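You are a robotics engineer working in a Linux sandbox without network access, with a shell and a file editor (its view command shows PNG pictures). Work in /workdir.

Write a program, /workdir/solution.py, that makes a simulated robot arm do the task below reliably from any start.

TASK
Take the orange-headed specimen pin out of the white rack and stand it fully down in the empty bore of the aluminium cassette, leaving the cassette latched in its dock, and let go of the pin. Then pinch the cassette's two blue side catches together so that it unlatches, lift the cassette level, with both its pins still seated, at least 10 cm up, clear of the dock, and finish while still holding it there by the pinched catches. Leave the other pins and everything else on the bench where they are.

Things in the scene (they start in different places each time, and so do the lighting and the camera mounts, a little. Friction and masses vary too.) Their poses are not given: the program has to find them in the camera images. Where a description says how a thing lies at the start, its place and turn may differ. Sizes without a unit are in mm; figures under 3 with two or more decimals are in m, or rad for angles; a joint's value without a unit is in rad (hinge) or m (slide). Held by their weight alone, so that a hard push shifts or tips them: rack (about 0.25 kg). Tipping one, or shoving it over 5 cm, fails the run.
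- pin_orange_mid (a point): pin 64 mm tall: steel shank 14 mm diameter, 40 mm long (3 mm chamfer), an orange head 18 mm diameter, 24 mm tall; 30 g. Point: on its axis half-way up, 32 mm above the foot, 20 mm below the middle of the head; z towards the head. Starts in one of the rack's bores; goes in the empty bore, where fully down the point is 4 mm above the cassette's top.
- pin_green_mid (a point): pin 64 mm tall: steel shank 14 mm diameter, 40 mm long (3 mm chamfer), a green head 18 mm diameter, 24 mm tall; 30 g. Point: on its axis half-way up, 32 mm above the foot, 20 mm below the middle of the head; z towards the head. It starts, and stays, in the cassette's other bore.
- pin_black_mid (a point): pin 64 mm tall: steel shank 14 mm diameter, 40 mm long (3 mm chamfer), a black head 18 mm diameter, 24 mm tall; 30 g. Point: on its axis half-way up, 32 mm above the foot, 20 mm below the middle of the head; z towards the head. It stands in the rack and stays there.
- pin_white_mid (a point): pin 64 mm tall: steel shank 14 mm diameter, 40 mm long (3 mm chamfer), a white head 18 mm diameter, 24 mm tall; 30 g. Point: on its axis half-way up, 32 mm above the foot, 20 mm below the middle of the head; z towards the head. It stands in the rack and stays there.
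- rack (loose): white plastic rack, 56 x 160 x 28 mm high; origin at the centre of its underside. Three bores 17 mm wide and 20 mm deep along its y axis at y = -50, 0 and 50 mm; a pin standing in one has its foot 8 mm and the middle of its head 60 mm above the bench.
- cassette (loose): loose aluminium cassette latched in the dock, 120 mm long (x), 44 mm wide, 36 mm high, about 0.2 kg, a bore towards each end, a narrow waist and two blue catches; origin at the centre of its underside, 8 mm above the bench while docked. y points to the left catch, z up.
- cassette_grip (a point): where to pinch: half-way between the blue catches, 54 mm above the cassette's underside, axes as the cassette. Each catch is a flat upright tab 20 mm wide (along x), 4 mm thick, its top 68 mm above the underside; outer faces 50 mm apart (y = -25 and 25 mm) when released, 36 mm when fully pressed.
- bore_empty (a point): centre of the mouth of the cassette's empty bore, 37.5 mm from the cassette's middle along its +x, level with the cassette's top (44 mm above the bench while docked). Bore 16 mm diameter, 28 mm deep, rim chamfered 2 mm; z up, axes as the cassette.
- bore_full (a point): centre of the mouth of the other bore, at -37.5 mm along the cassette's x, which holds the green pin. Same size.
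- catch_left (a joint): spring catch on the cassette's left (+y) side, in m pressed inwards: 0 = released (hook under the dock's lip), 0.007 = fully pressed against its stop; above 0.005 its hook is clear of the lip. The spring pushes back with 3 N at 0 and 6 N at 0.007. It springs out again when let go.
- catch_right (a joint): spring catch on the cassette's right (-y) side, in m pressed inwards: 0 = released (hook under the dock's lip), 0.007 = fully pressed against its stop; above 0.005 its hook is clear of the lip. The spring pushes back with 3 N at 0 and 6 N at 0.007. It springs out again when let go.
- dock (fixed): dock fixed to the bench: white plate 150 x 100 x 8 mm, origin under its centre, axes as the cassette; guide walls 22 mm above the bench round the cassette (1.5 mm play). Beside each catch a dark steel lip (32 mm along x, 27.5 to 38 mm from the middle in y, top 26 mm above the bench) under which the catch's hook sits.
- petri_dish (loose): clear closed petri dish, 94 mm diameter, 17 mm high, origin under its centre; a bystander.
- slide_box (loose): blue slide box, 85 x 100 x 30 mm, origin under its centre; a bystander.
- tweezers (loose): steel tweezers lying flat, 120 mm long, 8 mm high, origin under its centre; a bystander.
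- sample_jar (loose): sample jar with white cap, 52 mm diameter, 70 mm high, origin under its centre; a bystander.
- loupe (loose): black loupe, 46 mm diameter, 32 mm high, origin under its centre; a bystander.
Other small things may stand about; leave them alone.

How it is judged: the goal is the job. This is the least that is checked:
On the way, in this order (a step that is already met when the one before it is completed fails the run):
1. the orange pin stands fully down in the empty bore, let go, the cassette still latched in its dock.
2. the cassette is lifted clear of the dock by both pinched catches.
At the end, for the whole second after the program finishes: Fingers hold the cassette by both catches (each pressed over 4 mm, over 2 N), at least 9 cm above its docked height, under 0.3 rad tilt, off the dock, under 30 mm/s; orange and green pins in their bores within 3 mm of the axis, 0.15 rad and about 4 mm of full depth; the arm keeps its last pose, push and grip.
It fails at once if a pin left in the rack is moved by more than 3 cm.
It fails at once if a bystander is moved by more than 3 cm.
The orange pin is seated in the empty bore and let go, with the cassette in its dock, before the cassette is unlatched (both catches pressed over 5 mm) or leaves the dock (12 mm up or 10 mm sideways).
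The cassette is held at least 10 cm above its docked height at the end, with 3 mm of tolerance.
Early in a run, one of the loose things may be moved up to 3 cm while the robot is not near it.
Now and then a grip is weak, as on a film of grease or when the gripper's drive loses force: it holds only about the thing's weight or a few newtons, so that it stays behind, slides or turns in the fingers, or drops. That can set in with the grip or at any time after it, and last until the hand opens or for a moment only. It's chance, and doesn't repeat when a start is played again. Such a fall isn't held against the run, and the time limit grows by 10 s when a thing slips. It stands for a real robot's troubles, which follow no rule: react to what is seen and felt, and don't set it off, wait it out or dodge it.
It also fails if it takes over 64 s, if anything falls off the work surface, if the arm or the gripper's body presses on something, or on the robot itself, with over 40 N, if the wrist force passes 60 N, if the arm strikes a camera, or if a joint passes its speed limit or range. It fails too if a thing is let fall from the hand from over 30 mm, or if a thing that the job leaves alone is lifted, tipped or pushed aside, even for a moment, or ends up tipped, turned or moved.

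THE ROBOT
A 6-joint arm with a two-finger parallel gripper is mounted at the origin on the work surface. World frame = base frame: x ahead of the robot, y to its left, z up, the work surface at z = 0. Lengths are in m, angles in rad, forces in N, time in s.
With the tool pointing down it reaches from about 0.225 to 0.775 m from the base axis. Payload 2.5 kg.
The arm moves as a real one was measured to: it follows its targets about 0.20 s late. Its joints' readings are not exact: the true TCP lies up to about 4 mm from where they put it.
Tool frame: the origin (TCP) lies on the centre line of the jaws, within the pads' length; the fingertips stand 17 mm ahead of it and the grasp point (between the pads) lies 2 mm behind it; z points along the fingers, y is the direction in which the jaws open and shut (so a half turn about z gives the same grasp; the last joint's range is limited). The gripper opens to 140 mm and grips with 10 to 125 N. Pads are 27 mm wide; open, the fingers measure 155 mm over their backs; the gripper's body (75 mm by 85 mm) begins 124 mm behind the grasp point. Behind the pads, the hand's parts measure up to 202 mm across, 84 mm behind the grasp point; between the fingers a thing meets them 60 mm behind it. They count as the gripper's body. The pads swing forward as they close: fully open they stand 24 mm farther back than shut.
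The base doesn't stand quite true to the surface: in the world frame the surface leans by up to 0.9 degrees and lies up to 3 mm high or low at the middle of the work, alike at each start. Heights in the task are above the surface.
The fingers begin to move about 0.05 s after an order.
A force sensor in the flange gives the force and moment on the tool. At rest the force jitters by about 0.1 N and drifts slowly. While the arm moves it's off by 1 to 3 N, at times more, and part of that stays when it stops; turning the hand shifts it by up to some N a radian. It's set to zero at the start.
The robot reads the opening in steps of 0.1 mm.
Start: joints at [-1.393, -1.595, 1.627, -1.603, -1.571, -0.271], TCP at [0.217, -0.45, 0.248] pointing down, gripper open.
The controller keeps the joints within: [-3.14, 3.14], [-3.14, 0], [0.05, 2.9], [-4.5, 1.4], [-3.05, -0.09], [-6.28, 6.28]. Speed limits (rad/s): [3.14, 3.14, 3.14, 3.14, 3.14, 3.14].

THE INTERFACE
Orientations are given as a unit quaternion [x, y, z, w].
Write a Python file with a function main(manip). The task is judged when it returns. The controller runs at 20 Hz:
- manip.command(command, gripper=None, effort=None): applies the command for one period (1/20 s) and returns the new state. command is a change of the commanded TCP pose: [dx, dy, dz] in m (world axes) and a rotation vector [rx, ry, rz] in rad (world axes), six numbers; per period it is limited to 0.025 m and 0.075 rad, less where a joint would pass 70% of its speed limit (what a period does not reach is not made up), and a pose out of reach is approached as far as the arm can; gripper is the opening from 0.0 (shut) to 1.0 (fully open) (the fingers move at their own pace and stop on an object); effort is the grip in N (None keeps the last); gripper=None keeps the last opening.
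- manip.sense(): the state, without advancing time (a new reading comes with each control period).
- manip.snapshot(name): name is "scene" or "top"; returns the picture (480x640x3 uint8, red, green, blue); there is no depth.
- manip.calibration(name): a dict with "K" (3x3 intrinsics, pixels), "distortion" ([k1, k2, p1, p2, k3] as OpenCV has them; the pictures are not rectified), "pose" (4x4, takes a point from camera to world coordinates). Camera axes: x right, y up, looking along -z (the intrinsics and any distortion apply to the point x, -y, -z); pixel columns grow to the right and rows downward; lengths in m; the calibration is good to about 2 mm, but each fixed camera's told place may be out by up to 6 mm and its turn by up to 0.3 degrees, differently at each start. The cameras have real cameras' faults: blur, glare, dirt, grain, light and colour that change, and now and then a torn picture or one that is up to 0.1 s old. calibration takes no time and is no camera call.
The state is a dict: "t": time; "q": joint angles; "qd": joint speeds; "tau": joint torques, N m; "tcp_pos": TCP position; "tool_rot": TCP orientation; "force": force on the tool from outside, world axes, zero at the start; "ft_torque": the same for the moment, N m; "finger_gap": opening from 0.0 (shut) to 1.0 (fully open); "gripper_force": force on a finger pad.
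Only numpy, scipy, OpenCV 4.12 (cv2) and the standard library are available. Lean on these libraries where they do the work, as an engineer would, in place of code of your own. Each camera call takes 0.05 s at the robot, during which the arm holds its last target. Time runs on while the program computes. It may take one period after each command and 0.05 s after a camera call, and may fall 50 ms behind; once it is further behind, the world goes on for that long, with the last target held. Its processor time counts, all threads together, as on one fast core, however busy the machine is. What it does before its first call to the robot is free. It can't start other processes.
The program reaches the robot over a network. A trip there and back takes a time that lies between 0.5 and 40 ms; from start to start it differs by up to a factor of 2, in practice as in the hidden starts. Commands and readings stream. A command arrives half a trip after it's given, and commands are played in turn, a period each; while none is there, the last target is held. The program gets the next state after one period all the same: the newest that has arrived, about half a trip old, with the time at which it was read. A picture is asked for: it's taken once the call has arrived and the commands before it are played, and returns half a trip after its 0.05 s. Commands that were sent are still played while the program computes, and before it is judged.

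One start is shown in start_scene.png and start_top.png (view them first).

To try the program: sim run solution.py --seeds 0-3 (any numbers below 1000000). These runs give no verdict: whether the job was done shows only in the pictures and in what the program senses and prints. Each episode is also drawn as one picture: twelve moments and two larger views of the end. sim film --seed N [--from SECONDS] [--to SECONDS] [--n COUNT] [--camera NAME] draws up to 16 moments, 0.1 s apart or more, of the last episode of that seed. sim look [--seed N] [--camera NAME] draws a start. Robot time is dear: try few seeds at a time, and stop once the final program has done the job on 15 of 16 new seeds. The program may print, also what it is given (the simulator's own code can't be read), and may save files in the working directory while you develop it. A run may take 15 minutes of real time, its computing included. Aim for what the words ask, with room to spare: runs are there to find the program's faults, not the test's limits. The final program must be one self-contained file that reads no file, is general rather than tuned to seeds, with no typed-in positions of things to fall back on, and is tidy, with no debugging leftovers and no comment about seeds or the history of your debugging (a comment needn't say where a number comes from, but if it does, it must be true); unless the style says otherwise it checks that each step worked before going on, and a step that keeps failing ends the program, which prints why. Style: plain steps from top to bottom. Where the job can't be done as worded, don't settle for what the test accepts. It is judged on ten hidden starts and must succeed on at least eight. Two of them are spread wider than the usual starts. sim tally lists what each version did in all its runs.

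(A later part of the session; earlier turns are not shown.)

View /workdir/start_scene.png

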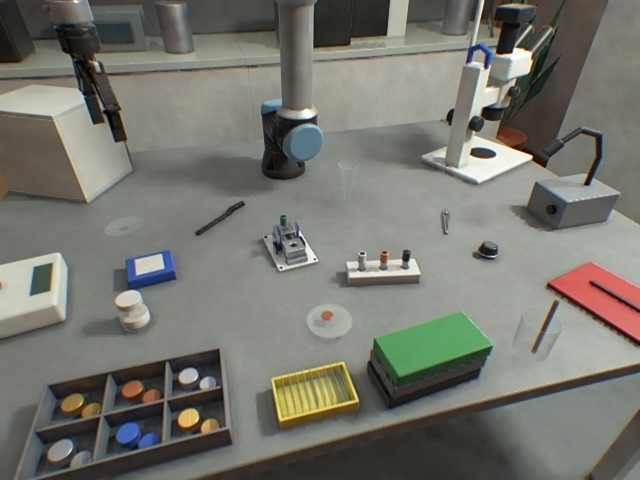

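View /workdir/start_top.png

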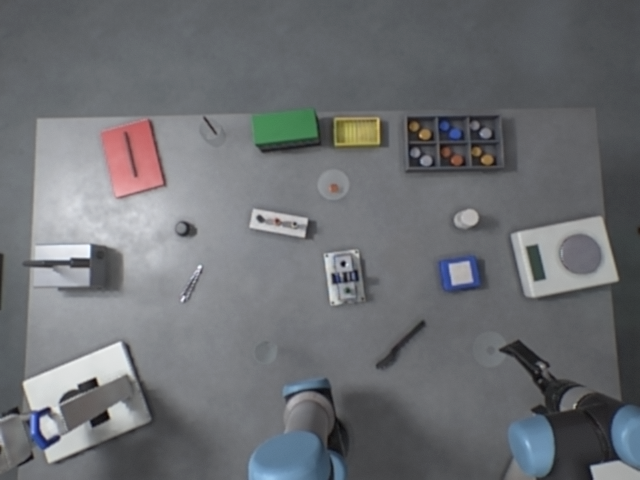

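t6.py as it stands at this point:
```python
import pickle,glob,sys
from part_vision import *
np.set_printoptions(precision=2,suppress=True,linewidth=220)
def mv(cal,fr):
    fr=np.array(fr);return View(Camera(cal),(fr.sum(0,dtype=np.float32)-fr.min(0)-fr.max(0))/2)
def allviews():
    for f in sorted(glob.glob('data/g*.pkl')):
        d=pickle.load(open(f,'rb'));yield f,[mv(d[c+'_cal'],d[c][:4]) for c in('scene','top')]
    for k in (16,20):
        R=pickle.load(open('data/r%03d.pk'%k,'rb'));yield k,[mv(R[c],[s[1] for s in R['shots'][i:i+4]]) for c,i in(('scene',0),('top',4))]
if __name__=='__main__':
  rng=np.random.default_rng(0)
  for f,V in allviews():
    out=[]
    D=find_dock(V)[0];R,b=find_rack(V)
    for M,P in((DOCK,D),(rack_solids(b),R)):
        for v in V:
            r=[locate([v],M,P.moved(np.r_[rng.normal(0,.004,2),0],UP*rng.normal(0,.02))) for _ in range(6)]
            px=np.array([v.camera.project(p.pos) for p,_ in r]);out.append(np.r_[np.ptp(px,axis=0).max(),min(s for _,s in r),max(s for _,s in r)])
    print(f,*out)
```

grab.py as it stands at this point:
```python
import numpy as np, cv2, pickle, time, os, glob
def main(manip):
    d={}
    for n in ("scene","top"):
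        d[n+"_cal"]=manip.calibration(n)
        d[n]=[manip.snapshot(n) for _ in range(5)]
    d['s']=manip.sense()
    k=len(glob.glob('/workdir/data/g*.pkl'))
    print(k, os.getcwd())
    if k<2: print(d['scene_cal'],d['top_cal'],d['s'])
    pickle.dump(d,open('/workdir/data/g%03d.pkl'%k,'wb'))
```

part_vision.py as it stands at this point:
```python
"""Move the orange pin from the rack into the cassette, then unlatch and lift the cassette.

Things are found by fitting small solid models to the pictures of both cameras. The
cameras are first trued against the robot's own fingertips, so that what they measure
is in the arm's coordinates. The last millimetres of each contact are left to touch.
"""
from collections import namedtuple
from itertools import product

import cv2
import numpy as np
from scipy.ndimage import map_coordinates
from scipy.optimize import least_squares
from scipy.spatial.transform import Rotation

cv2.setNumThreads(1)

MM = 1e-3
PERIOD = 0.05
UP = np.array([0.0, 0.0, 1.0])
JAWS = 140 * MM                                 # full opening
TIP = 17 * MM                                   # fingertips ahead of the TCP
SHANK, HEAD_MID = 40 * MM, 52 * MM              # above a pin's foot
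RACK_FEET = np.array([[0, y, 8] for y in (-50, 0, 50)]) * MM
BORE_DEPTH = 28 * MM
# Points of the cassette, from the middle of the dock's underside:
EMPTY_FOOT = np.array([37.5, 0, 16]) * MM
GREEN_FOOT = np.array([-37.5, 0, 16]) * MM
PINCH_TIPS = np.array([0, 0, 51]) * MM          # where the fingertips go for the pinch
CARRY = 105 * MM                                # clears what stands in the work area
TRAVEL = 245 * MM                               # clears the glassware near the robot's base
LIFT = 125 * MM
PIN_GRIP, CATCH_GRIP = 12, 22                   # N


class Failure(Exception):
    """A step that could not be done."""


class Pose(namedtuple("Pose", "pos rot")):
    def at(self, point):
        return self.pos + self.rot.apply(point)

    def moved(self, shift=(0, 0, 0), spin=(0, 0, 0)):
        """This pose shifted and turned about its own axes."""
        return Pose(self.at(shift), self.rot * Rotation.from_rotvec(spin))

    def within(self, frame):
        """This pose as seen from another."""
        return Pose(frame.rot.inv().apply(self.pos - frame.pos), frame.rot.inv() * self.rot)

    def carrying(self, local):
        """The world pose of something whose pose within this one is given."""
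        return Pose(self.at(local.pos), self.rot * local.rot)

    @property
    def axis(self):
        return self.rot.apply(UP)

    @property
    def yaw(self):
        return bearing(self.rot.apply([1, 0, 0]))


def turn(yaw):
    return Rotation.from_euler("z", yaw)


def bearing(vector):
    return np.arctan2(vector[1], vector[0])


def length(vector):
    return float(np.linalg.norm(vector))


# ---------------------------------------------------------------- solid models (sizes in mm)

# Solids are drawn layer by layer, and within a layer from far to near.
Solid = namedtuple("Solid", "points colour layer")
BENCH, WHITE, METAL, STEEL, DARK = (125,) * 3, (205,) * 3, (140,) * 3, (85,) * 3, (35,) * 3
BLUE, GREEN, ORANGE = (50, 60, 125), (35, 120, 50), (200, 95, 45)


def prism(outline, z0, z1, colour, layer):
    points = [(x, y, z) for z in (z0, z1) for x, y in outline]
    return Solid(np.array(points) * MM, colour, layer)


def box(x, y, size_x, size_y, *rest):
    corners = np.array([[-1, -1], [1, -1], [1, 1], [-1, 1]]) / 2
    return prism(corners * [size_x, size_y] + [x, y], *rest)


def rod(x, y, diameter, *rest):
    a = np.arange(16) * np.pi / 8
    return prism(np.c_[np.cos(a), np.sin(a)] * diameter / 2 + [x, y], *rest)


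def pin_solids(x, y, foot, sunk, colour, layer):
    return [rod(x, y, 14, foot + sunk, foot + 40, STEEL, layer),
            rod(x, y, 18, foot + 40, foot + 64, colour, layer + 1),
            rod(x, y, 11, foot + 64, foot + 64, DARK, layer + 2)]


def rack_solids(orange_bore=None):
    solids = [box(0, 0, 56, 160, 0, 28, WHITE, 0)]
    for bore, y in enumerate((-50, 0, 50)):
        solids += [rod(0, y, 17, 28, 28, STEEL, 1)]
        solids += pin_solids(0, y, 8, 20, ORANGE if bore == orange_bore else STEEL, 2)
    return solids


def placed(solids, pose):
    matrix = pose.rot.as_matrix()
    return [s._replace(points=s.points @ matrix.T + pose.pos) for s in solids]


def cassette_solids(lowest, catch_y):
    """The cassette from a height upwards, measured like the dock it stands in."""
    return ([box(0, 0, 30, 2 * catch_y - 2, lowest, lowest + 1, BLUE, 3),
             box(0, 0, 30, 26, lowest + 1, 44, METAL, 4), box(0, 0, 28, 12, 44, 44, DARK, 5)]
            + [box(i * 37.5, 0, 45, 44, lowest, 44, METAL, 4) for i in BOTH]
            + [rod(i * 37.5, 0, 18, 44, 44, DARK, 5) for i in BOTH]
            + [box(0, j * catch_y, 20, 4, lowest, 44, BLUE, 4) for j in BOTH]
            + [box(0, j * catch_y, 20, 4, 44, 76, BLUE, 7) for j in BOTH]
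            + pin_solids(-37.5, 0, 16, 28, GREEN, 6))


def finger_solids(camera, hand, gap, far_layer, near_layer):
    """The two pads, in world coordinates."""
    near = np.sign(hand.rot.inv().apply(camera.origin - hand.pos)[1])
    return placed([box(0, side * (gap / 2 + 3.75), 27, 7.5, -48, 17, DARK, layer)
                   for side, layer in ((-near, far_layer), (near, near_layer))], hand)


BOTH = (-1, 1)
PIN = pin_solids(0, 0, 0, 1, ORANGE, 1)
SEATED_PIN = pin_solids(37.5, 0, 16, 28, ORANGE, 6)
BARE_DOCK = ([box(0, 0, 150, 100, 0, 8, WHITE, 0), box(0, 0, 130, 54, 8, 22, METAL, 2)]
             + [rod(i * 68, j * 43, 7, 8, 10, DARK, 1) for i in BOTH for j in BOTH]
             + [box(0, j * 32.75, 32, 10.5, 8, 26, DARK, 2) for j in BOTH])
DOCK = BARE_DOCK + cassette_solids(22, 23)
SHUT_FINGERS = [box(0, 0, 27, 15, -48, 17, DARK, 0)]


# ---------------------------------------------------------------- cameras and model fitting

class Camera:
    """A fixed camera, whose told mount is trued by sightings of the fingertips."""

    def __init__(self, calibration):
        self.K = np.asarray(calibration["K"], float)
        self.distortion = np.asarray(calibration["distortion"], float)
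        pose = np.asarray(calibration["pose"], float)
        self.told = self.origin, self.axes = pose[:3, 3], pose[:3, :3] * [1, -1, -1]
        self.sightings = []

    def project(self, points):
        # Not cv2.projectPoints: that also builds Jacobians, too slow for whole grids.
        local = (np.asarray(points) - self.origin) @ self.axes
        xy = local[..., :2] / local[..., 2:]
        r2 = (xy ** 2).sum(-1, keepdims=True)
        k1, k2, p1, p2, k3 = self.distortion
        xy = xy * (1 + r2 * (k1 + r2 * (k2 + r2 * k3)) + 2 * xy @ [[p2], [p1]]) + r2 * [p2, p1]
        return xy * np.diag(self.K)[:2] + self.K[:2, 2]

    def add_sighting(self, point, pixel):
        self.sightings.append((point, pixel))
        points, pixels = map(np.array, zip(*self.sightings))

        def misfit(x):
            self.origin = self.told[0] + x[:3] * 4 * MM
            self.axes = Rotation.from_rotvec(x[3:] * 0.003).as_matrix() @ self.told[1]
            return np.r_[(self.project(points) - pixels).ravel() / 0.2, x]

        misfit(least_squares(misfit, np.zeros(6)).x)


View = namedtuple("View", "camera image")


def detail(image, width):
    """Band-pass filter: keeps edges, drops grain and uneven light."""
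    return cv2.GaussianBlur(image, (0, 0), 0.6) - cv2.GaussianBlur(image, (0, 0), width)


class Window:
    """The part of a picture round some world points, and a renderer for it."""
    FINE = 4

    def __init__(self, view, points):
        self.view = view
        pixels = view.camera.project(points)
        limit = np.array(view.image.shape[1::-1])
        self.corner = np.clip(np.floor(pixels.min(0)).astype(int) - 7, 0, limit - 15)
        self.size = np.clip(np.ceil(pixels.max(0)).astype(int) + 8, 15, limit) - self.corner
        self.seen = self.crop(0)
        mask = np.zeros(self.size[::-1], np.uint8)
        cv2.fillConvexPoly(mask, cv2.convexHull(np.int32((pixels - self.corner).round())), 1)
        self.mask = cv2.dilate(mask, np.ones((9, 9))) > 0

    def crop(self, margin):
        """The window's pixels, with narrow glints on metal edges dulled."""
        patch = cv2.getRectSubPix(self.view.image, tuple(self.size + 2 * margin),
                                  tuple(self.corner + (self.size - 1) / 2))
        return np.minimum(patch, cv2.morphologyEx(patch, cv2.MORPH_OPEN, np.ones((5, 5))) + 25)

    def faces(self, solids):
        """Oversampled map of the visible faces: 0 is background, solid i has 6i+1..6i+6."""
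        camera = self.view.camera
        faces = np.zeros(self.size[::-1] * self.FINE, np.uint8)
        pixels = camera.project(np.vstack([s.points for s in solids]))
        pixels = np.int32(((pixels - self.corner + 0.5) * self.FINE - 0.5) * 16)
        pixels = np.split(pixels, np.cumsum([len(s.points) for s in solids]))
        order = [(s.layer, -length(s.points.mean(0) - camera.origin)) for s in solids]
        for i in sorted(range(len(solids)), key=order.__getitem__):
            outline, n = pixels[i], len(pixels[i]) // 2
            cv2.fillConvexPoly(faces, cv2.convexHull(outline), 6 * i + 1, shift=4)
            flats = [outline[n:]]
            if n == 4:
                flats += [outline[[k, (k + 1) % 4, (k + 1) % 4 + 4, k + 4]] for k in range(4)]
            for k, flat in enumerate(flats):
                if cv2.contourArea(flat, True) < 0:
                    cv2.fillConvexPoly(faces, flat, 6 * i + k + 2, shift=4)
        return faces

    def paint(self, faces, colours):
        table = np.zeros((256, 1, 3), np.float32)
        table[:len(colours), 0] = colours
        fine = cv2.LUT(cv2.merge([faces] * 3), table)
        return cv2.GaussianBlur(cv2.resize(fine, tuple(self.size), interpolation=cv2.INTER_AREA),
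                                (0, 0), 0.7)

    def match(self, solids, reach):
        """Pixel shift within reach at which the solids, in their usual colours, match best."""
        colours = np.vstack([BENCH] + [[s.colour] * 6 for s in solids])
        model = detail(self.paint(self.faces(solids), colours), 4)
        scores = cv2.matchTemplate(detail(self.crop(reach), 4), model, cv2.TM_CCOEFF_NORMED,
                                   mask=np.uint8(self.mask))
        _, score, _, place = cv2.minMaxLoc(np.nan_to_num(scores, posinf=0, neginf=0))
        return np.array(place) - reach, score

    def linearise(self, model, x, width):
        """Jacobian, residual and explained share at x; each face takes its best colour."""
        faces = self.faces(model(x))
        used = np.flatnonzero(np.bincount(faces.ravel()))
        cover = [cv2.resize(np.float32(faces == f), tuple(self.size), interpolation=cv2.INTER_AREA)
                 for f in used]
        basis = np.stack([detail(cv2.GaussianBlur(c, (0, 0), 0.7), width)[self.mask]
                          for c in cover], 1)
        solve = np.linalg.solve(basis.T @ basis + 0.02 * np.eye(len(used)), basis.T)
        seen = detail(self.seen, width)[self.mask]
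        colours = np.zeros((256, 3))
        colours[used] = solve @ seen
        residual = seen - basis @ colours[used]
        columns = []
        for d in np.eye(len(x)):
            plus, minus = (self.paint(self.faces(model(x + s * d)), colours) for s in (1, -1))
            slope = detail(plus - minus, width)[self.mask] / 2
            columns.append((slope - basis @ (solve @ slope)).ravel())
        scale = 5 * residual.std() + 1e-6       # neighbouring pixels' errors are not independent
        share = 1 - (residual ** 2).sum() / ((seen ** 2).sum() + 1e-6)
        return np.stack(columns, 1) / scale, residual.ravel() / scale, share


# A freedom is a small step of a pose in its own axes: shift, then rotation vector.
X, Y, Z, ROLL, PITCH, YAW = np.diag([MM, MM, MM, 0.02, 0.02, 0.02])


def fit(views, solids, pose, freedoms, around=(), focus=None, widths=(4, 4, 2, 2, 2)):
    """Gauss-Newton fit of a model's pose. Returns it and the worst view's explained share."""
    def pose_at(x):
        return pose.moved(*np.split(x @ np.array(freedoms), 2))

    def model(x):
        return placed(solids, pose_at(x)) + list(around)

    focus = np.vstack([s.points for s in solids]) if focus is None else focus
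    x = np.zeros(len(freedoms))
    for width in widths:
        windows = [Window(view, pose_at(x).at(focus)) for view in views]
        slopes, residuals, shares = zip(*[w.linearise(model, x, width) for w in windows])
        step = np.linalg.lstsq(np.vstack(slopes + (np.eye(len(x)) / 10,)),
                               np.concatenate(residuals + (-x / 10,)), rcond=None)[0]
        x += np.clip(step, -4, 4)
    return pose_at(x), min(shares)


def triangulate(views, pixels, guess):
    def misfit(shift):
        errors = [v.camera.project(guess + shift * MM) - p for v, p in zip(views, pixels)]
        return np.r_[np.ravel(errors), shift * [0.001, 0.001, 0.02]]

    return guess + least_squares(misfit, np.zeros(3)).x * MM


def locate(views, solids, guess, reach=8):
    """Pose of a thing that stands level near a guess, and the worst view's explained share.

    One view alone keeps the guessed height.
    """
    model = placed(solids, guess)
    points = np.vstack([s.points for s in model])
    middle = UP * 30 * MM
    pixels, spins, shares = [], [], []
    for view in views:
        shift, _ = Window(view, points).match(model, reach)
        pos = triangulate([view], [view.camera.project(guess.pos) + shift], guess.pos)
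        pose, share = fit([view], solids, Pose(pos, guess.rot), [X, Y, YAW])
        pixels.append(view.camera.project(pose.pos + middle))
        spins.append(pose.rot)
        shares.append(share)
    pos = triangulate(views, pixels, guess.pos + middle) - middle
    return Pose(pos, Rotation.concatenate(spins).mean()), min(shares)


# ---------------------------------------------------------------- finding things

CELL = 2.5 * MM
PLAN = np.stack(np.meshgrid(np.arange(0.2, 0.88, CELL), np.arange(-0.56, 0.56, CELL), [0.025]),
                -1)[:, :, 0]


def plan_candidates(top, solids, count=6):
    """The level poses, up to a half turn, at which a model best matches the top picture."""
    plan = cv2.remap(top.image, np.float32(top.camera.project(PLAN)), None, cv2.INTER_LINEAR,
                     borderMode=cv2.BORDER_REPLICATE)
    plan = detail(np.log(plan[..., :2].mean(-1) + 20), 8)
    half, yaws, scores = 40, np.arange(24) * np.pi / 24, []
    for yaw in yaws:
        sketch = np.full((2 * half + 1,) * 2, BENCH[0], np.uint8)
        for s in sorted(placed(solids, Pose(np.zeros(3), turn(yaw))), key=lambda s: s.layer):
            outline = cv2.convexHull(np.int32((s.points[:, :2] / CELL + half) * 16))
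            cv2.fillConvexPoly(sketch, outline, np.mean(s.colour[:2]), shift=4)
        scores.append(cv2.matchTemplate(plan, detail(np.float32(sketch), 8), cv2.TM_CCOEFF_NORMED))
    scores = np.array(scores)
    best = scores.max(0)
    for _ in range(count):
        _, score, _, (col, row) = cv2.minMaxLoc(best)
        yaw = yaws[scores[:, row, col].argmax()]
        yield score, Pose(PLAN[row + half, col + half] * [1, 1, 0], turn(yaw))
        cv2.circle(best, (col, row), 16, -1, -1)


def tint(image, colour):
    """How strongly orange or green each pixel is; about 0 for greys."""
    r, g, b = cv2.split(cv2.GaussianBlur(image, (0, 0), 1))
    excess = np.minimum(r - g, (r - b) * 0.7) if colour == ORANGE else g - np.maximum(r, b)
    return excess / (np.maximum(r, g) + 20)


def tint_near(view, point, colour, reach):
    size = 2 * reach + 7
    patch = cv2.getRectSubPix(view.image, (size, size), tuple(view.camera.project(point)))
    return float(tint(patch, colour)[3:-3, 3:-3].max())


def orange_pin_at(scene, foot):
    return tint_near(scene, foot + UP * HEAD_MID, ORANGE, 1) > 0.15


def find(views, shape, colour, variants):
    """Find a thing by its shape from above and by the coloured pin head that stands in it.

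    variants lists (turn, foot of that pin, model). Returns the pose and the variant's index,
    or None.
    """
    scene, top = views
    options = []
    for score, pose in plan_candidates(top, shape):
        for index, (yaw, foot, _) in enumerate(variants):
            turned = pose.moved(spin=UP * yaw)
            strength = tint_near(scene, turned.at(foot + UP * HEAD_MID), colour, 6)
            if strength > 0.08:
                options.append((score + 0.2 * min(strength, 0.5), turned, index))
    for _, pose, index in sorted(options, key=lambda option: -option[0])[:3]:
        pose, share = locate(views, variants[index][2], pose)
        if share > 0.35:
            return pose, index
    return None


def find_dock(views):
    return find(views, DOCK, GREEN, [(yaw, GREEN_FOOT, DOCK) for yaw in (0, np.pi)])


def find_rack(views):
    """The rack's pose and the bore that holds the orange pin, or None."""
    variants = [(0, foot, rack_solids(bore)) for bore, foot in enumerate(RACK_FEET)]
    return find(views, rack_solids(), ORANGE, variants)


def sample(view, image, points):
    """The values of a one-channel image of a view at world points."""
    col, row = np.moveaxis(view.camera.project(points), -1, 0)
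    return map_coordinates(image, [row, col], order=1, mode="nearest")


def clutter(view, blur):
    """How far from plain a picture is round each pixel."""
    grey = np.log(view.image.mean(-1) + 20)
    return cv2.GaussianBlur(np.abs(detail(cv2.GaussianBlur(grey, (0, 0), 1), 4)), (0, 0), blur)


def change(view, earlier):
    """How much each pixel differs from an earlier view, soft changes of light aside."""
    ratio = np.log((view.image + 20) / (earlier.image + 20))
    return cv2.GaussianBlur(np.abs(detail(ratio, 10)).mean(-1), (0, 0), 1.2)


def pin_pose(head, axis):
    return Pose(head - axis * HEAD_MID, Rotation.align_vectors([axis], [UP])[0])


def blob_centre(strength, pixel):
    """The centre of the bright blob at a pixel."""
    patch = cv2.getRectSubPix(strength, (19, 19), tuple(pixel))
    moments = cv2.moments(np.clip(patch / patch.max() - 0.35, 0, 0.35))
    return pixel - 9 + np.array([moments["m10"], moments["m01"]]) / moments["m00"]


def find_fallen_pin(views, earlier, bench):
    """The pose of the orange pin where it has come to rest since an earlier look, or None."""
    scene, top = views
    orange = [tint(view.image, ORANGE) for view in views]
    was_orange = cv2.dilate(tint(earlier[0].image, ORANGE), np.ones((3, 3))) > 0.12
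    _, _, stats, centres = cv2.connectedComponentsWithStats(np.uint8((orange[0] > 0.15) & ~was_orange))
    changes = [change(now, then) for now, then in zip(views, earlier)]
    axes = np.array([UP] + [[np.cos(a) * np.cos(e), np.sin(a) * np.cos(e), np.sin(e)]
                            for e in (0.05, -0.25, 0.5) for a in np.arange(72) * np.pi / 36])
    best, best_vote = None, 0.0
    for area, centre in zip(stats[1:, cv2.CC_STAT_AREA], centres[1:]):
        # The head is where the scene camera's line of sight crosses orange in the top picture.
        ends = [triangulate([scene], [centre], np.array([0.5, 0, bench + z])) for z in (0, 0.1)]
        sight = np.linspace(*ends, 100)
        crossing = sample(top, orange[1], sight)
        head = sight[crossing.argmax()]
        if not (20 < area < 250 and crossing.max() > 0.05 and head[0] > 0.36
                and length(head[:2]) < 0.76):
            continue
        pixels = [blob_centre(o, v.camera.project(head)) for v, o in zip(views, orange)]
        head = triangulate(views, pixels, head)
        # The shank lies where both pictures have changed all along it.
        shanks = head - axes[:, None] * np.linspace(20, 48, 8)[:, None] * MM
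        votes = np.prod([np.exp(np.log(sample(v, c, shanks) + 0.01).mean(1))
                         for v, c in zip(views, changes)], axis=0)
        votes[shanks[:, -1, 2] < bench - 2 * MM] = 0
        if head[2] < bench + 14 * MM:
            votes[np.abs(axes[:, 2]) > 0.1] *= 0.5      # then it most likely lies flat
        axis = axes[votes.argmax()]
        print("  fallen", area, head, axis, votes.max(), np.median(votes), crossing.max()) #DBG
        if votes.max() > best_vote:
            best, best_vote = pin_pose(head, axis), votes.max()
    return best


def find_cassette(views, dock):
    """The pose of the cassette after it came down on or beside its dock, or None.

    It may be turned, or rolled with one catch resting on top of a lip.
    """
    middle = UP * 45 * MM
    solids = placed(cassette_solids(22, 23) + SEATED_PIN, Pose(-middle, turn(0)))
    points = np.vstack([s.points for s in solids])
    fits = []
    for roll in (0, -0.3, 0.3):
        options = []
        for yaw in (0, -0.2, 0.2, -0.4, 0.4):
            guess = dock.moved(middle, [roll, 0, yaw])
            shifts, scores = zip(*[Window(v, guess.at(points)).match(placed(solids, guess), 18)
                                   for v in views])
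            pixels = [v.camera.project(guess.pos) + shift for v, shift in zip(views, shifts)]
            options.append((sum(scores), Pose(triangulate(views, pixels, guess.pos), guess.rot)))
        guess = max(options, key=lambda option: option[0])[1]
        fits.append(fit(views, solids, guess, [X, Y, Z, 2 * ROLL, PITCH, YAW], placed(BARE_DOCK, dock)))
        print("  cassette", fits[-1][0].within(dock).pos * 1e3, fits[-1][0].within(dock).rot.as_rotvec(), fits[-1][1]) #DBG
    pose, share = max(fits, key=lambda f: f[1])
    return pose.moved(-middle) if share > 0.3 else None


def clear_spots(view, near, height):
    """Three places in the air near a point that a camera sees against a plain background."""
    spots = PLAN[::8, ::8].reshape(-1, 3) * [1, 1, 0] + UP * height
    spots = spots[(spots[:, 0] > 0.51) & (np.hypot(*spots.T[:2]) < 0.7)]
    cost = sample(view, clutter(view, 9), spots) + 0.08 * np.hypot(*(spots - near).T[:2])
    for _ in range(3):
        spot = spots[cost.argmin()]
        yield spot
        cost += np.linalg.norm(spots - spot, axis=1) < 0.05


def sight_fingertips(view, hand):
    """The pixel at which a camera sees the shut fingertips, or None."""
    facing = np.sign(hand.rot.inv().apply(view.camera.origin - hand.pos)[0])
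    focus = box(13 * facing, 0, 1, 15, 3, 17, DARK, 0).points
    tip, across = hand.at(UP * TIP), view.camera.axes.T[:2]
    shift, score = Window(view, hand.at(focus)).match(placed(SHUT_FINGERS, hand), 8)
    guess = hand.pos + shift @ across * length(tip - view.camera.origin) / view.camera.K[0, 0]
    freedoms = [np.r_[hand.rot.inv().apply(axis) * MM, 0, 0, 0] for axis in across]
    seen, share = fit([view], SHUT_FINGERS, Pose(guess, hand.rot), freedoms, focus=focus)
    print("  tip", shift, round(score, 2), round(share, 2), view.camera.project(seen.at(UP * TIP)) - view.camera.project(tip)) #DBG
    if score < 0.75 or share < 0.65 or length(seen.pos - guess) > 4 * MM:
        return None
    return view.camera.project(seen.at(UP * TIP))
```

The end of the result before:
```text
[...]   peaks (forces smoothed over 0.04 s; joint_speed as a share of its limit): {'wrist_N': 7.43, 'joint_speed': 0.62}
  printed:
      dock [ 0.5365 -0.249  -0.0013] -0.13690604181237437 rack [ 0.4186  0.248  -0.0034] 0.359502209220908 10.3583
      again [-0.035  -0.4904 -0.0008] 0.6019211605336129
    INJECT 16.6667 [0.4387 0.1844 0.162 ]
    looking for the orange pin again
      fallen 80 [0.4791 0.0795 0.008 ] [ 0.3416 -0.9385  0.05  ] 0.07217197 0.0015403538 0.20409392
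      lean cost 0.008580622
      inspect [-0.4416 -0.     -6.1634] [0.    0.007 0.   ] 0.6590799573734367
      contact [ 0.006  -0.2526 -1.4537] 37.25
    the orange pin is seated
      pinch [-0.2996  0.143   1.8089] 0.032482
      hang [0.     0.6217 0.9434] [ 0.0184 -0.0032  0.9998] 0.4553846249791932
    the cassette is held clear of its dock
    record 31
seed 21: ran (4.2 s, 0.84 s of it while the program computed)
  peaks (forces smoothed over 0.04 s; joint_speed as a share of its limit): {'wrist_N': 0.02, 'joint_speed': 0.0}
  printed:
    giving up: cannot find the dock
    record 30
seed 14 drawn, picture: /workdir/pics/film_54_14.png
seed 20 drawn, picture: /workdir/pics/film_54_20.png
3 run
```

```bash
cd /workdir; cat > t10.py <<'E'
from t6 import *
R=pickle.load(open('data/r%03d.pk'%int(sys.argv[1]),'rb'));S=R['shots']
V=[mv(R[S[i][0]],[s[1] for s in S[i:i+4]]) for i in (0,4)]
for s,p in plan_candidates(V[1],DOCK): print(s,p.pos,p.yaw,[tint_near(V[0],p.moved(spin=UP*a).at(GREEN_FOOT+UP*HEAD_MID),GREEN,6) for a in (0,np.pi)],[locate([v],DOCK,p.moved(spin=UP*a))[1].round(2) for a in (0,np.pi) for v in V])
cv2.imwrite('z.png',cv2.resize(np.hstack([v.image for v in V])[...,::-1],None,fx=1.5,fy=1.5))
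E
python3 t10.py 30
```

View /workdir/z.png

```text
0.36375027894973755 [0.52 0.26 0.  ] 2.8797932657906435 [0.004984577186405659, 0.04918811842799187] [np.float64(0.64), np.float64(0.69), np.float64(0.66), np.float64(0.77)]
0.3102196156978607 [0.33 0.02 0.  ] 1.4398966328953218 [-0.0011409033322706819, -0.0003711400495376438] [np.float64(0.16), np.float64(0.24), np.float64(0.1), np.float64(0.23)]
0.28865620493888855 [ 0.7  -0.04  0.  ] 1.4398966328953218 [-0.001555910799652338, 0.002813757862895727] [np.float64(0.22), np.float64(0.12), np.float64(0.06), np.float64(0.2)]
0.27450066804885864 [0.51 0.21 0.  ] 2.8797932657906435 [0.00530273700132966, 0.004227902740240097] [np.float64(0.2), np.float64(0.22), np.float64(0.13), np.float64(0.22)]
0.2596863806247711 [ 0.32 -0.05  0.  ] 0.0 [0.00432042870670557, -0.0006367946043610573] [np.float64(0.15), np.float64(0.12), np.float64(0.04), np.float64(0.13)]
0.24760380387306213 [ 0.49 -0.24  0.  ] 2.2252947962927703 [0.00738860946148634, 0.00689877150580287] [np.float64(0.13), np.float64(0.22), np.float64(0.29), np.float64(0.23)]
[ WARN:0@2.669] global loadsave.cpp:1063 imwrite_ Unsupported depth image for selected encoder is fallbacked to CV_8U.
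```

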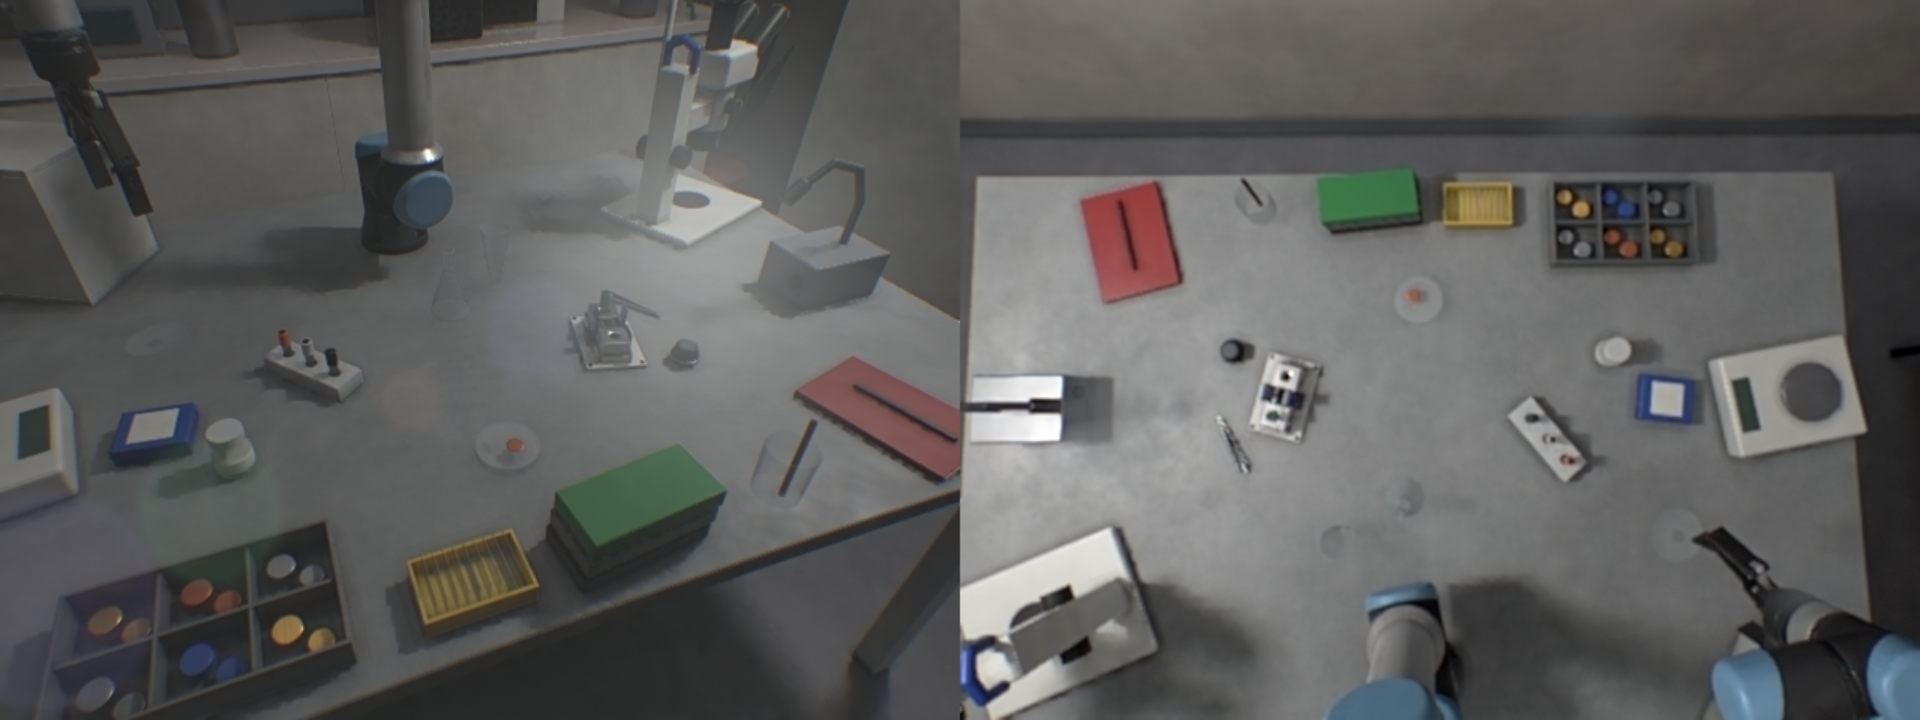

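```bash
cd /workdir; python3 - <<'E'
s=open('part_vision.py').read()
a=s.index("def tint(");b=s.index("def find_dock")
s=s[:a]+'''def tint(image, colour):
    """How orange or green each pixel is, measured against the local colour cast and contrast.

    Glare washes out colour and contrast alike, so their ratio outlasts it.
    """
    smooth = cv2.GaussianBlur(image, (0, 0), 1.3)
    r, g, b = cv2.split(smooth - cv2.medianBlur(np.uint8(image), 31))
    excess = np.minimum(r - g, (r - b) * 0.7) if colour == ORANGE else g - np.maximum(r, b)
    contrast = cv2.morphologyEx(smooth.mean(-1), cv2.MORPH_GRADIENT, np.ones((41, 41)))
    return excess / (contrast + 40)


def tint_near(view, point, colour, reach):
    half = reach + 22
    patch = cv2.getRectSubPix(view.image, (2 * half + 1,) * 2, tuple(view.camera.project(point)))
    return float(tint(patch, colour)[22:-22, 22:-22].max())


def orange_pin_at(scene, foot):
    return tint_near(scene, foot + UP * HEAD_MID, ORANGE, 1) > ORANGE_TINT


def find(views, shape, colour, variants):
    """Find a thing by its shape, and tell its variants apart by a coloured pin head.

    variants lists (turn, foot of that pin, model). Returns the pose and the variant's index,
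    or None.
    """
    for pose in plan_candidates(views[1], shape):
        poses = [pose.moved(spin=UP * yaw) for yaw, _, _ in variants]
        tints = [sum(tint_near(view, p.at(foot + UP * HEAD_MID), colour, reach)
                     for view, reach in zip(views, (5, 2)))
                 for p, (_, foot, _) in zip(poses, variants)]
        index = int(np.argmax(tints))
        pose, share = locate(views, variants[index][2], poses[index])
        LOG.append((np.array(tints), share)) #DBG
        if share > 0.37:
            return pose, index
    return None


'''+s[b:]
s=s.replace("_, score, _, (col, row)","_, _, _, (col, row)").replace("yield score, Pose(","yield Pose(")
s=s.replace("PIN_GRIP, CATCH_GRIP = 12, 22                   # N\n","PIN_GRIP, CATCH_GRIP = 12, 22                   # N\nORANGE_TINT = 0.08                              # least tint() of the orange head in the scene camera\nLOG = [] #DBG\n")
open('part_vision.py','w').write(s)
E
sed -i 's/range(5)/range(4)/; s/k=len(glob.glob(.*/k=int(time.time()*1e3)%10**9/; s/g%03d/h%09d/; /print/d' grab.py; sim run grab.py --seeds 100-139 | grep -c ran
cat > t11.py <<'E'
from t6 import *
import time
def more():
    yield from allviews()
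    for f in sorted(glob.glob('data/h*.pkl')):
        d=pickle.load(open(f,'rb'));yield f,[mv(d[c+'_cal'],d[c][:4]) for c in('scene','top')]
    R=pickle.load(open('data/r030.pk','rb'));yield 30,[mv(R[c],[s[1] for s in R['shots'][i:i+4]]) for c,i in(('scene',0),('top',4))]
rng=np.random.default_rng(0)
for f,V in more():
    o=[]
    for glare in (0,1):
        if glare: V=[View(v.camera,np.float32(np.clip(v.image*.25+[125,120,118]+rng.normal(0,1.5,v.image.shape),0,255))) for v in V]
        LOG.clear();D=find_dock(V);a=list(LOG);LOG.clear();R=find_rack(V);b=list(LOG)
        if not(D and R):o+=['FAIL',a,b];continue
        t=[tint_near(V[0],R[0].at(x+UP*HEAD_MID),ORANGE,1) for x in RACK_FEET];me=t.pop(R[1])
        o+=[len(a),np.sort(a[-1][0]),'%.2f'%a[-1][1],'%.2f'%D[0].yaw,len(b),np.sort(b[-1][0])[1:],'%.2f'%b[-1][1],R[1],np.array([me,max(t),tint_near(V[0],D[0].at(EMPTY_FOOT+UP*HEAD_MID),ORANGE,1)]),'|']
    print(str(f)[-8:],*o)
E
OMP_NUM_THREADS=1 python3 t11.py
```

```text
40
g000.pkl 1 [0.  0.1] 0.61 -0.73 1 [0.07 0.32] 0.64 1 [0.2  0.04 0.02] | 1 [0.01 0.07] 0.56 -0.73 1 [0.06 0.19] 0.60 1 [0.13 0.03 0.02] |
g001.pkl 1 [0.01 0.39] 0.64 0.42 1 [0.   0.36] 0.70 1 [ 0.29 -0.02  0.  ] | 1 [0.02 0.2 ] 0.59 0.42 1 [0.01 0.23] 0.66 1 [ 0.18 -0.    0.01] |
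g002.pkl 1 [0.02 0.29] 0.66 0.28 1 [0.07 0.37] 0.73 2 [ 0.26  0.03 -0.  ] | 1 [0.02 0.19] 0.70 0.28 1 [0.05 0.22] 0.70 2 [0.16 0.02 0.  ] |
g003.pkl 1 [0.02 0.13] 0.67 -0.67 1 [0.08 0.39] 0.69 0 [0.3  0.05 0.01] | 1 [0.02 0.09] 0.61 -0.67 1 [0.05 0.24] 0.65 0 [0.19 0.03 0.02] |
g004.pkl 1 [0.05 0.24] 0.73 -0.19 1 [0.03 0.41] 0.60 0 [0.3 0.  0. ] | 1 [0.04 0.16] 0.75 -0.19 1 [0.03 0.25] 0.56 0 [0.18 0.   0.  ] |
g005.pkl 1 [-0.    0.13] 0.58 -0.88 1 [0.03 0.38] 0.74 0 [ 0.28  0.02 -0.06] | 1 [0.01 0.08] 0.55 -0.88 1 [0.03 0.24] 0.71 0 [ 0.16  0.01 -0.04] |
g006.pkl 1 [0.   0.09] 0.66 -0.21 1 [0.03 0.25] 0.75 2 [0.17 0.01 0.01] | 1 [0.   0.07] 0.70 -0.21 1 [0.02 0.17] 0.72 2 [0.11 0.01 0.  ] |
g007.pkl 1 [-0.03  0.39] 0.62 0.34 1 [0.06 0.3 ] 0.60 1 [0.2  0.01 0.01] | 1 [-0.01  0.23] 0.48 0.34 1 [0.04 0.19] 0.55 1 [0.13 0.   0.01] |
g008.pkl 1 [0.02 0.2 ] 0.73 -0.17 1 [0.04 0.32] 0.68 2 [ 0.2   0.02 -0.  ] | 1 [0.03 0.11] 0.66 -0.17 1 [0.03 0.19] 0.66 2 [0.12 0.02 0.  ] |
g009.pkl 1 [-0.    0.22] 0.68 -0.06 1 [0.07 0.36] 0.69 1 [0.24 0.06 0.03] | 1 [0.   0.14] 0.64 -0.06 1 [0.05 0.22] 0.66 1 [0.16 0.05 0.02] |
g010.pkl 1 [0.01 0.13] 0.70 -0.22 1 [0.04 0.34] 0.70 1 [0.24 0.03 0.01] | 1 [0.01 0.1 ] 0.70 -0.22 1 [0.04 0.22] 0.66 1 [0.16 0.02 0.  ] |
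g011.pkl 1 [-0.01  0.13] 0.69 -0.53 1 [0.06 0.4 ] 0.72 0 [0.27 0.04 0.02] | 1 [0.   0.08] 0.68 -0.54 1 [0.04 0.25] 0.66 0 [0.16 0.02 0.01] |
g012.pkl 1 [0.02 0.28] 0.66 -0.38 1 [0.07 0.44] 0.53 2 [0.32 0.02 0.  ] | 1 [0.02 0.19] 0.65 -0.38 1 [0.04 0.25] 0.49 2 [0.18 0.01 0.  ] |
g013.pkl 1 [0.01 0.21] 0.73 -0.29 1 [0.05 0.31] 0.75 1 [0.22 0.02 0.02] | 1 [0.03 0.12] 0.71 -0.29 1 [0.05 0.18] 0.72 1 [0.13 0.01 0.  ] |
g014.pkl 1 [-0.03  0.31] 0.60 0.46 1 [0.03 0.31] 0.65 0 [ 0.23  0.   -0.03] | 1 [-0.01  0.19] 0.62 0.46 1 [0.03 0.2 ] 0.62 0 [ 0.15 -0.   -0.01] |
g015.pkl 1 [-0.01  0.15] 0.63 -0.19 1 [0.05 0.34] 0.70 1 [ 0.26  0.02 -0.  ] | 1 [0.   0.09] 0.62 -0.19 1 [0.03 0.2 ] 0.66 1 [0.16 0.02 0.  ] |
g016.pkl 1 [0.03 0.18] 0.68 -0.38 1 [0.05 0.36] 0.65 0 [ 0.25  0.04 -0.06] | 1 [0.03 0.11] 0.68 -0.38 1 [0.04 0.21] 0.59 0 [ 0.13  0.02 -0.04] |
g017.pkl 1 [0.   0.14] 0.68 -0.63 1 [0.09 0.44] 0.77 1 [0.32 0.05 0.02] | 1 [0.02 0.11] 0.65 -0.64 1 [0.05 0.27] 0.73 1 [0.18 0.03 0.01] |
g018.pkl 1 [0.01 0.23] 0.62 -0.26 1 [0.1  0.23] 0.66 1 [0.17 0.   0.  ] | 1 [0.02 0.14] 0.67 -0.26 1 [0.07 0.15] 0.67 1 [ 0.11  0.   -0.  ] |
g019.pkl 1 [-0.    0.22] 0.63 -1.15 1 [0.03 0.29] 0.71 2 [0.19 0.01 0.01] | 1 [0.02 0.13] 0.63 -1.15 1 [0.04 0.18] 0.70 2 [0.13 0.01 0.  ] |
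16 1 [-0.03  0.31] 0.60 0.46 1 [0.04 0.3 ] 0.65 0 [ 0.23  0.   -0.03] | 1 [-0.01  0.17] 0.62 0.46 1 [0.03 0.19] 0.61 0 [ 0.14 -0.   -0.01] |
20 1 [-0.03  0.31] 0.60 0.46 1 [0.04 0.3 ] 0.65 0 [ 0.23  0.   -0.03] | 1 [-0.02  0.19] 0.62 0.46 1 [0.03 0.19] 0.62 0 [ 0.15  0.01 -0.01] |
2831.pkl 1 [-0.01  0.11] 0.66 -0.68 1 [0.04 0.3 ] 0.74 1 [0.22 0.03 0.02] | 1 [0.01 0.08] 0.60 -0.68 1 [0.03 0.17] 0.71 1 [0.12 0.02 0.01] |
2841.pkl 1 [0.   0.35] 0.64 0.39 1 [0.04 0.3 ] 0.60 0 [ 0.22  0.02 -0.03] | 1 [0.02 0.19] 0.68 0.39 1 [0.04 0.18] 0.57 0 [ 0.13  0.01 -0.02] |
2842.pkl 1 [-0.01  0.17] 0.77 0.17 1 [0.08 0.3 ] 0.66 1 [0.22 0.06 0.01] | 1 [0.02 0.12] 0.73 0.17 1 [0.05 0.18] 0.65 1 [0.12 0.03 0.01] |
2915.pkl 1 [-0.01  0.11] 0.66 -0.39 1 [0.05 0.39] 0.70 0 [0.26 0.04 0.01] | 1 [0.01 0.08] 0.71 -0.39 1 [0.02 0.21] 0.64 0 [ 0.14  0.03 -0.  ] |
2088.pkl 1 [0.   0.07] 0.72 -0.48 1 [0.07 0.3 ] 0.74 1 [0.23 0.05 0.01] | 1 [0.01 0.05] 0.73 -0.48 1 [0.04 0.17] 0.70 1 [0.12 0.03 0.01] |
2354.pkl 1 [0.01 0.14] 0.65 0.05 1 [0.05 0.32] 0.66 2 [ 0.21  0.02 -0.01] | 1 [0.02 0.1 ] 0.65 0.05 1 [0.05 0.18] 0.62 2 [ 0.12  0.01 -0.  ] |
2582.pkl 1 [0.02 0.23] 0.67 0.07 1 [0.04 0.3 ] 0.65 2 [ 0.22  0.02 -0.  ] | 1 [0.03 0.14] 0.69 0.07 1 [0.03 0.18] 0.61 2 [0.13 0.01 0.  ] |
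2664.pkl 1 [0.   0.17] 0.63 0.23 1 [0.08 0.37] 0.70 0 [ 0.28  0.05 -0.01] | 1 [0.  0.1] 0.66 0.23 1 [0.05 0.23] 0.67 0 [0.17 0.03 0.  ] |
1537.pkl 1 [0.   0.14] 0.63 0.06 1 [0.06 0.37] 0.59 0 [ 0.27  0.04 -0.02] | 1 [0.02 0.11] 0.64 0.06 1 [0.05 0.24] 0.59 0 [ 0.18  0.03 -0.02] |
2050.pkl 1 [0.01 0.11] 0.62 -0.67 1 [0.04 0.35] 0.64 0 [0.22 0.03 0.02] | 1 [0.02 0.08] 0.56 -0.67 1 [0.04 0.21] 0.63 0 [0.13 0.02 0.03] |
2059.pkl 1 [0.   0.16] 0.65 0.43 1 [0.03 0.3 ] 0.67 0 [ 0.21  0.01 -0.03] | FAIL [(array([0.1 , 0.01]), np.float64(0.638854695734636))] [(array([0.2 , 0.03, 0.01]), np.float64(0.2535117181206822)), (array([0.03, 0.19, 0.01]), np.float64(0.19028130297847046)), (array([0.02, 0.01, 0.02]), np.float64(0.17728864756847995)), (array([0.02, 0.03, 0.18]), np.float64(0.08083044617928692)), (array([0.01, 0.01, 0.03]), np.float64(0.22434123233122572)), (array([0.06, 0.  , 0.03]), np.float64(0.0634166843320515))]
2251.pkl 1 [-0.03  0.13] 0.72 0.10 1 [0.05 0.32] 0.70 1 [0.22 0.03 0.  ] | 1 [0.01 0.09] 0.69 0.10 1 [0.04 0.2 ] 0.64 1 [0.13 0.01 0.01] |
1487.pkl 1 [0.02 0.25] 0.69 0.04 1 [0.02 0.32] 0.61 2 [ 0.22  0.01 -0.  ] | 1 [0.01 0.17] 0.68 0.04 1 [0.02 0.2 ] 0.58 2 [0.14 0.01 0.01] |
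1718.pkl 1 [0.   0.15] 0.70 -0.24 1 [0.06 0.38] 0.73 0 [0.3  0.04 0.01] | 1 [0.02 0.11] 0.65 -0.24 1 [0.04 0.21] 0.69 0 [0.16 0.03 0.01] |
2109.pkl 1 [-0.01  0.12] 0.67 0.16 1 [0.05 0.37] 0.73 1 [ 0.28  0.04 -0.03] | 1 [-0.    0.09] 0.69 0.16 1 [0.04 0.22] 0.67 1 [ 0.16  0.03 -0.01] |
2135.pkl 1 [-0.02  0.26] 0.65 0.64 1 [0.04 0.27] 0.69 1 [ 0.2   0.01 -0.01] | 1 [0.01 0.15] 0.55 0.64 1 [0.03 0.16] 0.66 1 [0.12 0.   0.  ] |
1316.pkl 1 [0.01 0.14] 0.67 0.60 1 [0.08 0.43] 0.69 0 [0.35 0.07 0.  ] | 1 [0.02 0.09] 0.70 0.60 1 [0.05 0.26] 0.66 0 [0.21 0.04 0.  ] |
1959.pkl FAIL [(array([-0.05,  0.21]), np.float64(0.5925274637772062))] [(array([0.04, 0.01, 0.39]), np.float64(0.3179804169816819)), (array([0.02, 0.39, 0.  ]), np.float64(0.2724564138266974)), (array([0.03, 0.04, 0.  ]), np.float64(0.2106832051231563)), (array([0.39, 0.  , 0.01]), np.float64(0.12178169493782154)), (array([ 0.12, -0.06,  0.01]), np.float64(0.07223287468091566)), (array([ 0.01, -0.01,  0.13]), np.float64(0.06621769762678642))] FAIL [(array([-0.02,  0.16]), np.float64(0.5701993701032243))] [(array([0.03, 0.01, 0.25]), np.float64(0.30608862488365296)), (array([0.01, 0.25, 0.01]), np.float64(0.24939470412710796)), (array([0.02, 0.04, 0.01]), np.float64(0.202406678001669)), (array([0.25, 0.01, 0.02]), np.float64(0.12048005049893407)), (array([ 0.09, -0.03,  0.01]), np.float64(0.07584780800539281)), (array([0.02, 0.02, 0.1 ]), np.float64(0.0619362839613935))]
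2266.pkl 1 [0.02 0.16] 0.67 -0.34 1 [0.06 0.41] 0.69 1 [0.32 0.05 0.01] | 1 [0.02 0.1 ] 0.63 -0.34 1 [0.04 0.23] 0.66 1 [0.17 0.03 0.  ] |
2716.pkl 1 [-0.02  0.07] 0.59 -0.20 1 [0.03 0.34] 0.76 1 [0.21 0.02 0.01] | 1 [0.02 0.06] 0.60 -0.20 1 [0.03 0.21] 0.72 1 [0.12 0.02 0.01] |
1799.pkl 1 [-0.01  0.16] 0.65 0.30 1 [0.07 0.4 ] 0.72 0 [ 0.29  0.06 -0.04] | 1 [-0.    0.12] 0.65 0.30 1 [0.04 0.24] 0.68 0 [ 0.18  0.03 -0.01] |
2063.pkl 1 [0.   0.19] 0.70 -0.46 1 [0.04 0.29] 0.78 1 [0.18 0.02 0.  ] | 1 [0.01 0.11] 0.62 -0.46 1 [0.03 0.16] 0.74 1 [0.1  0.01 0.  ] |
2593.pkl 1 [0.01 0.11] 0.71 -0.25 1 [0.04 0.26] 0.64 1 [0.18 0.02 0.02] | 1 [0.02 0.08] 0.61 -0.25 1 [0.03 0.13] 0.54 1 [ 0.09 -0.01  0.02] |
2784.pkl 1 [0.03 0.11] 0.73 -0.24 1 [0.02 0.37] 0.74 1 [0.26 0.02 0.01] | 1 [0.04 0.11] 0.76 -0.24 1 [0.03 0.21] 0.72 1 [ 0.15  0.02 -0.  ] |
2068.pkl 1 [0.03 0.13] 0.73 -0.41 1 [0.06 0.49] 0.71 2 [0.36 0.04 0.01] | 1 [0.02 0.11] 0.64 -0.41 1 [0.06 0.28] 0.67 2 [0.21 0.03 0.01] |
2080.pkl 1 [-0.04  0.25] 0.65 0.77 1 [0.1 0.3] 0.67 2 [0.19 0.03 0.01] | 1 [-0.01  0.16] 0.65 0.77 1 [0.07 0.19] 0.64 2 [0.12 0.02 0.02] |
2308.pkl 1 [0.01 0.09] 0.71 0.26 1 [0.03 0.35] 0.72 2 [ 0.21  0.01 -0.04] | 1 [0.02 0.06] 0.76 0.27 1 [0.02 0.22] 0.69 2 [ 0.13  0.01 -0.03] |
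2733.pkl 1 [0.03 0.27] 0.65 0.97 1 [0.07 0.37] 0.67 1 [0.29 0.05 0.01] | 1 [0.02 0.12] 0.66 0.97 1 [0.04 0.21] 0.61 1 [0.16 0.02 0.  ] |
1729.pkl 1 [0.02 0.21] 0.76 0.06 1 [0.04 0.28] 0.65 0 [0.18 0.01 0.02] | 1 [0.02 0.14] 0.76 0.06 1 [0.03 0.17] 0.61 0 [0.11 0.01 0.01] |
2086.pkl 1 [0.01 0.16] 0.73 0.05 1 [0.02 0.23] 0.76 1 [ 0.15 -0.01  0.01] | 1 [0.03 0.09] 0.70 0.05 1 [0.02 0.14] 0.73 1 [ 0.09 -0.    0.01] |
2234.pkl 1 [-0.02  0.12] 0.70 -0.41 1 [0.05 0.37] 0.69 1 [0.26 0.03 0.01] | 1 [0.01 0.08] 0.70 -0.41 1 [0.05 0.23] 0.64 1 [0.17 0.02 0.01] |
2290.pkl 1 [0.01 0.13] 0.70 0.01 1 [0.06 0.2 ] 0.69 1 [0.12 0.03 0.02] | FAIL [(array([0.08, 0.02]), np.float64(0.6333821529263133))] [(array([0.03, 0.11, 0.03]), np.float64(0.3092394500294685)), (array([0.04, 0.04, 0.11]), np.float64(0.3385450312845252)), (array([0.12, 0.04, 0.01]), np.float64(0.3073054615533989)), (array([0.03, 0.05, 0.04]), np.float64(0.18652180383200856)), (array([ 0.02, -0.  ,  0.05]), np.float64(0.0992514506272304)), (array([0.06, 0.  , 0.02]), np.float64(0.07623226590416865))]
1448.pkl 1 [0.01 0.23] 0.73 0.22 1 [0.1  0.23] 0.72 0 [0.14 0.01 0.01] | 1 [0.02 0.15] 0.74 0.22 1 [0.06 0.15] 0.72 0 [ 0.08 -0.    0.01] |
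1855.pkl 1 [0.   0.16] 0.69 0.32 1 [0.07 0.31] 0.65 1 [ 0.22  0.06 -0.  ] | 1 [0.02 0.12] 0.65 0.32 1 [0.04 0.2 ] 0.62 1 [ 0.14  0.03 -0.  ] |
2259.pkl 1 [0.02 0.21] 0.69 0.20 1 [0.04 0.37] 0.74 2 [0.25 0.02 0.02] | 1 [0.02 0.14] 0.70 0.21 1 [0.03 0.22] 0.70 2 [0.16 0.01 0.02] |
2768.pkl 1 [0.03 0.24] 0.66 0.83 1 [0.09 0.42] 0.64 2 [0.32 0.07 0.01] | 1 [0.03 0.15] 0.70 0.83 1 [0.06 0.25] 0.59 2 [0.19 0.05 0.02] |
2484.pkl 1 [0.04 0.07] 0.66 0.74 1 [0.04 0.23] 0.80 1 [0.17 0.01 0.  ] | 1 [0.02 0.05] 0.67 0.74 1 [0.03 0.15] 0.75 1 [0.1  0.   0.01] |
2495.pkl 1 [-0.01  0.13] 0.68 0.11 1 [0.03 0.29] 0.76 1 [ 0.2   0.02 -0.04] | 1 [0.02 0.08] 0.67 0.11 1 [0.02 0.18] 0.74 1 [ 0.12  0.   -0.01] |
2508.pkl 1 [-0.    0.24] 0.59 0.34 1 [0.05 0.39] 0.75 2 [ 0.29  0.03 -0.01] | 1 [0.01 0.14] 0.64 0.34 1 [0.03 0.23] 0.72 2 [0.17 0.03 0.01] |
3267.pkl 1 [0.01 0.12] 0.67 -0.24 1 [0.04 0.32] 0.73 1 [ 0.22  0.03 -0.  ] | 1 [0.02 0.08] 0.64 -0.23 1 [0.05 0.19] 0.67 1 [0.13 0.03 0.01] |
30 1 [-0.01  0.08] 0.66 -0.27 1 [0.04 0.45] 0.77 2 [0.3  0.03 0.01] | 1 [0.01 0.05] 0.56 -0.27 1 [0.02 0.22] 0.67 2 [0.13 0.01 0.01] |
```

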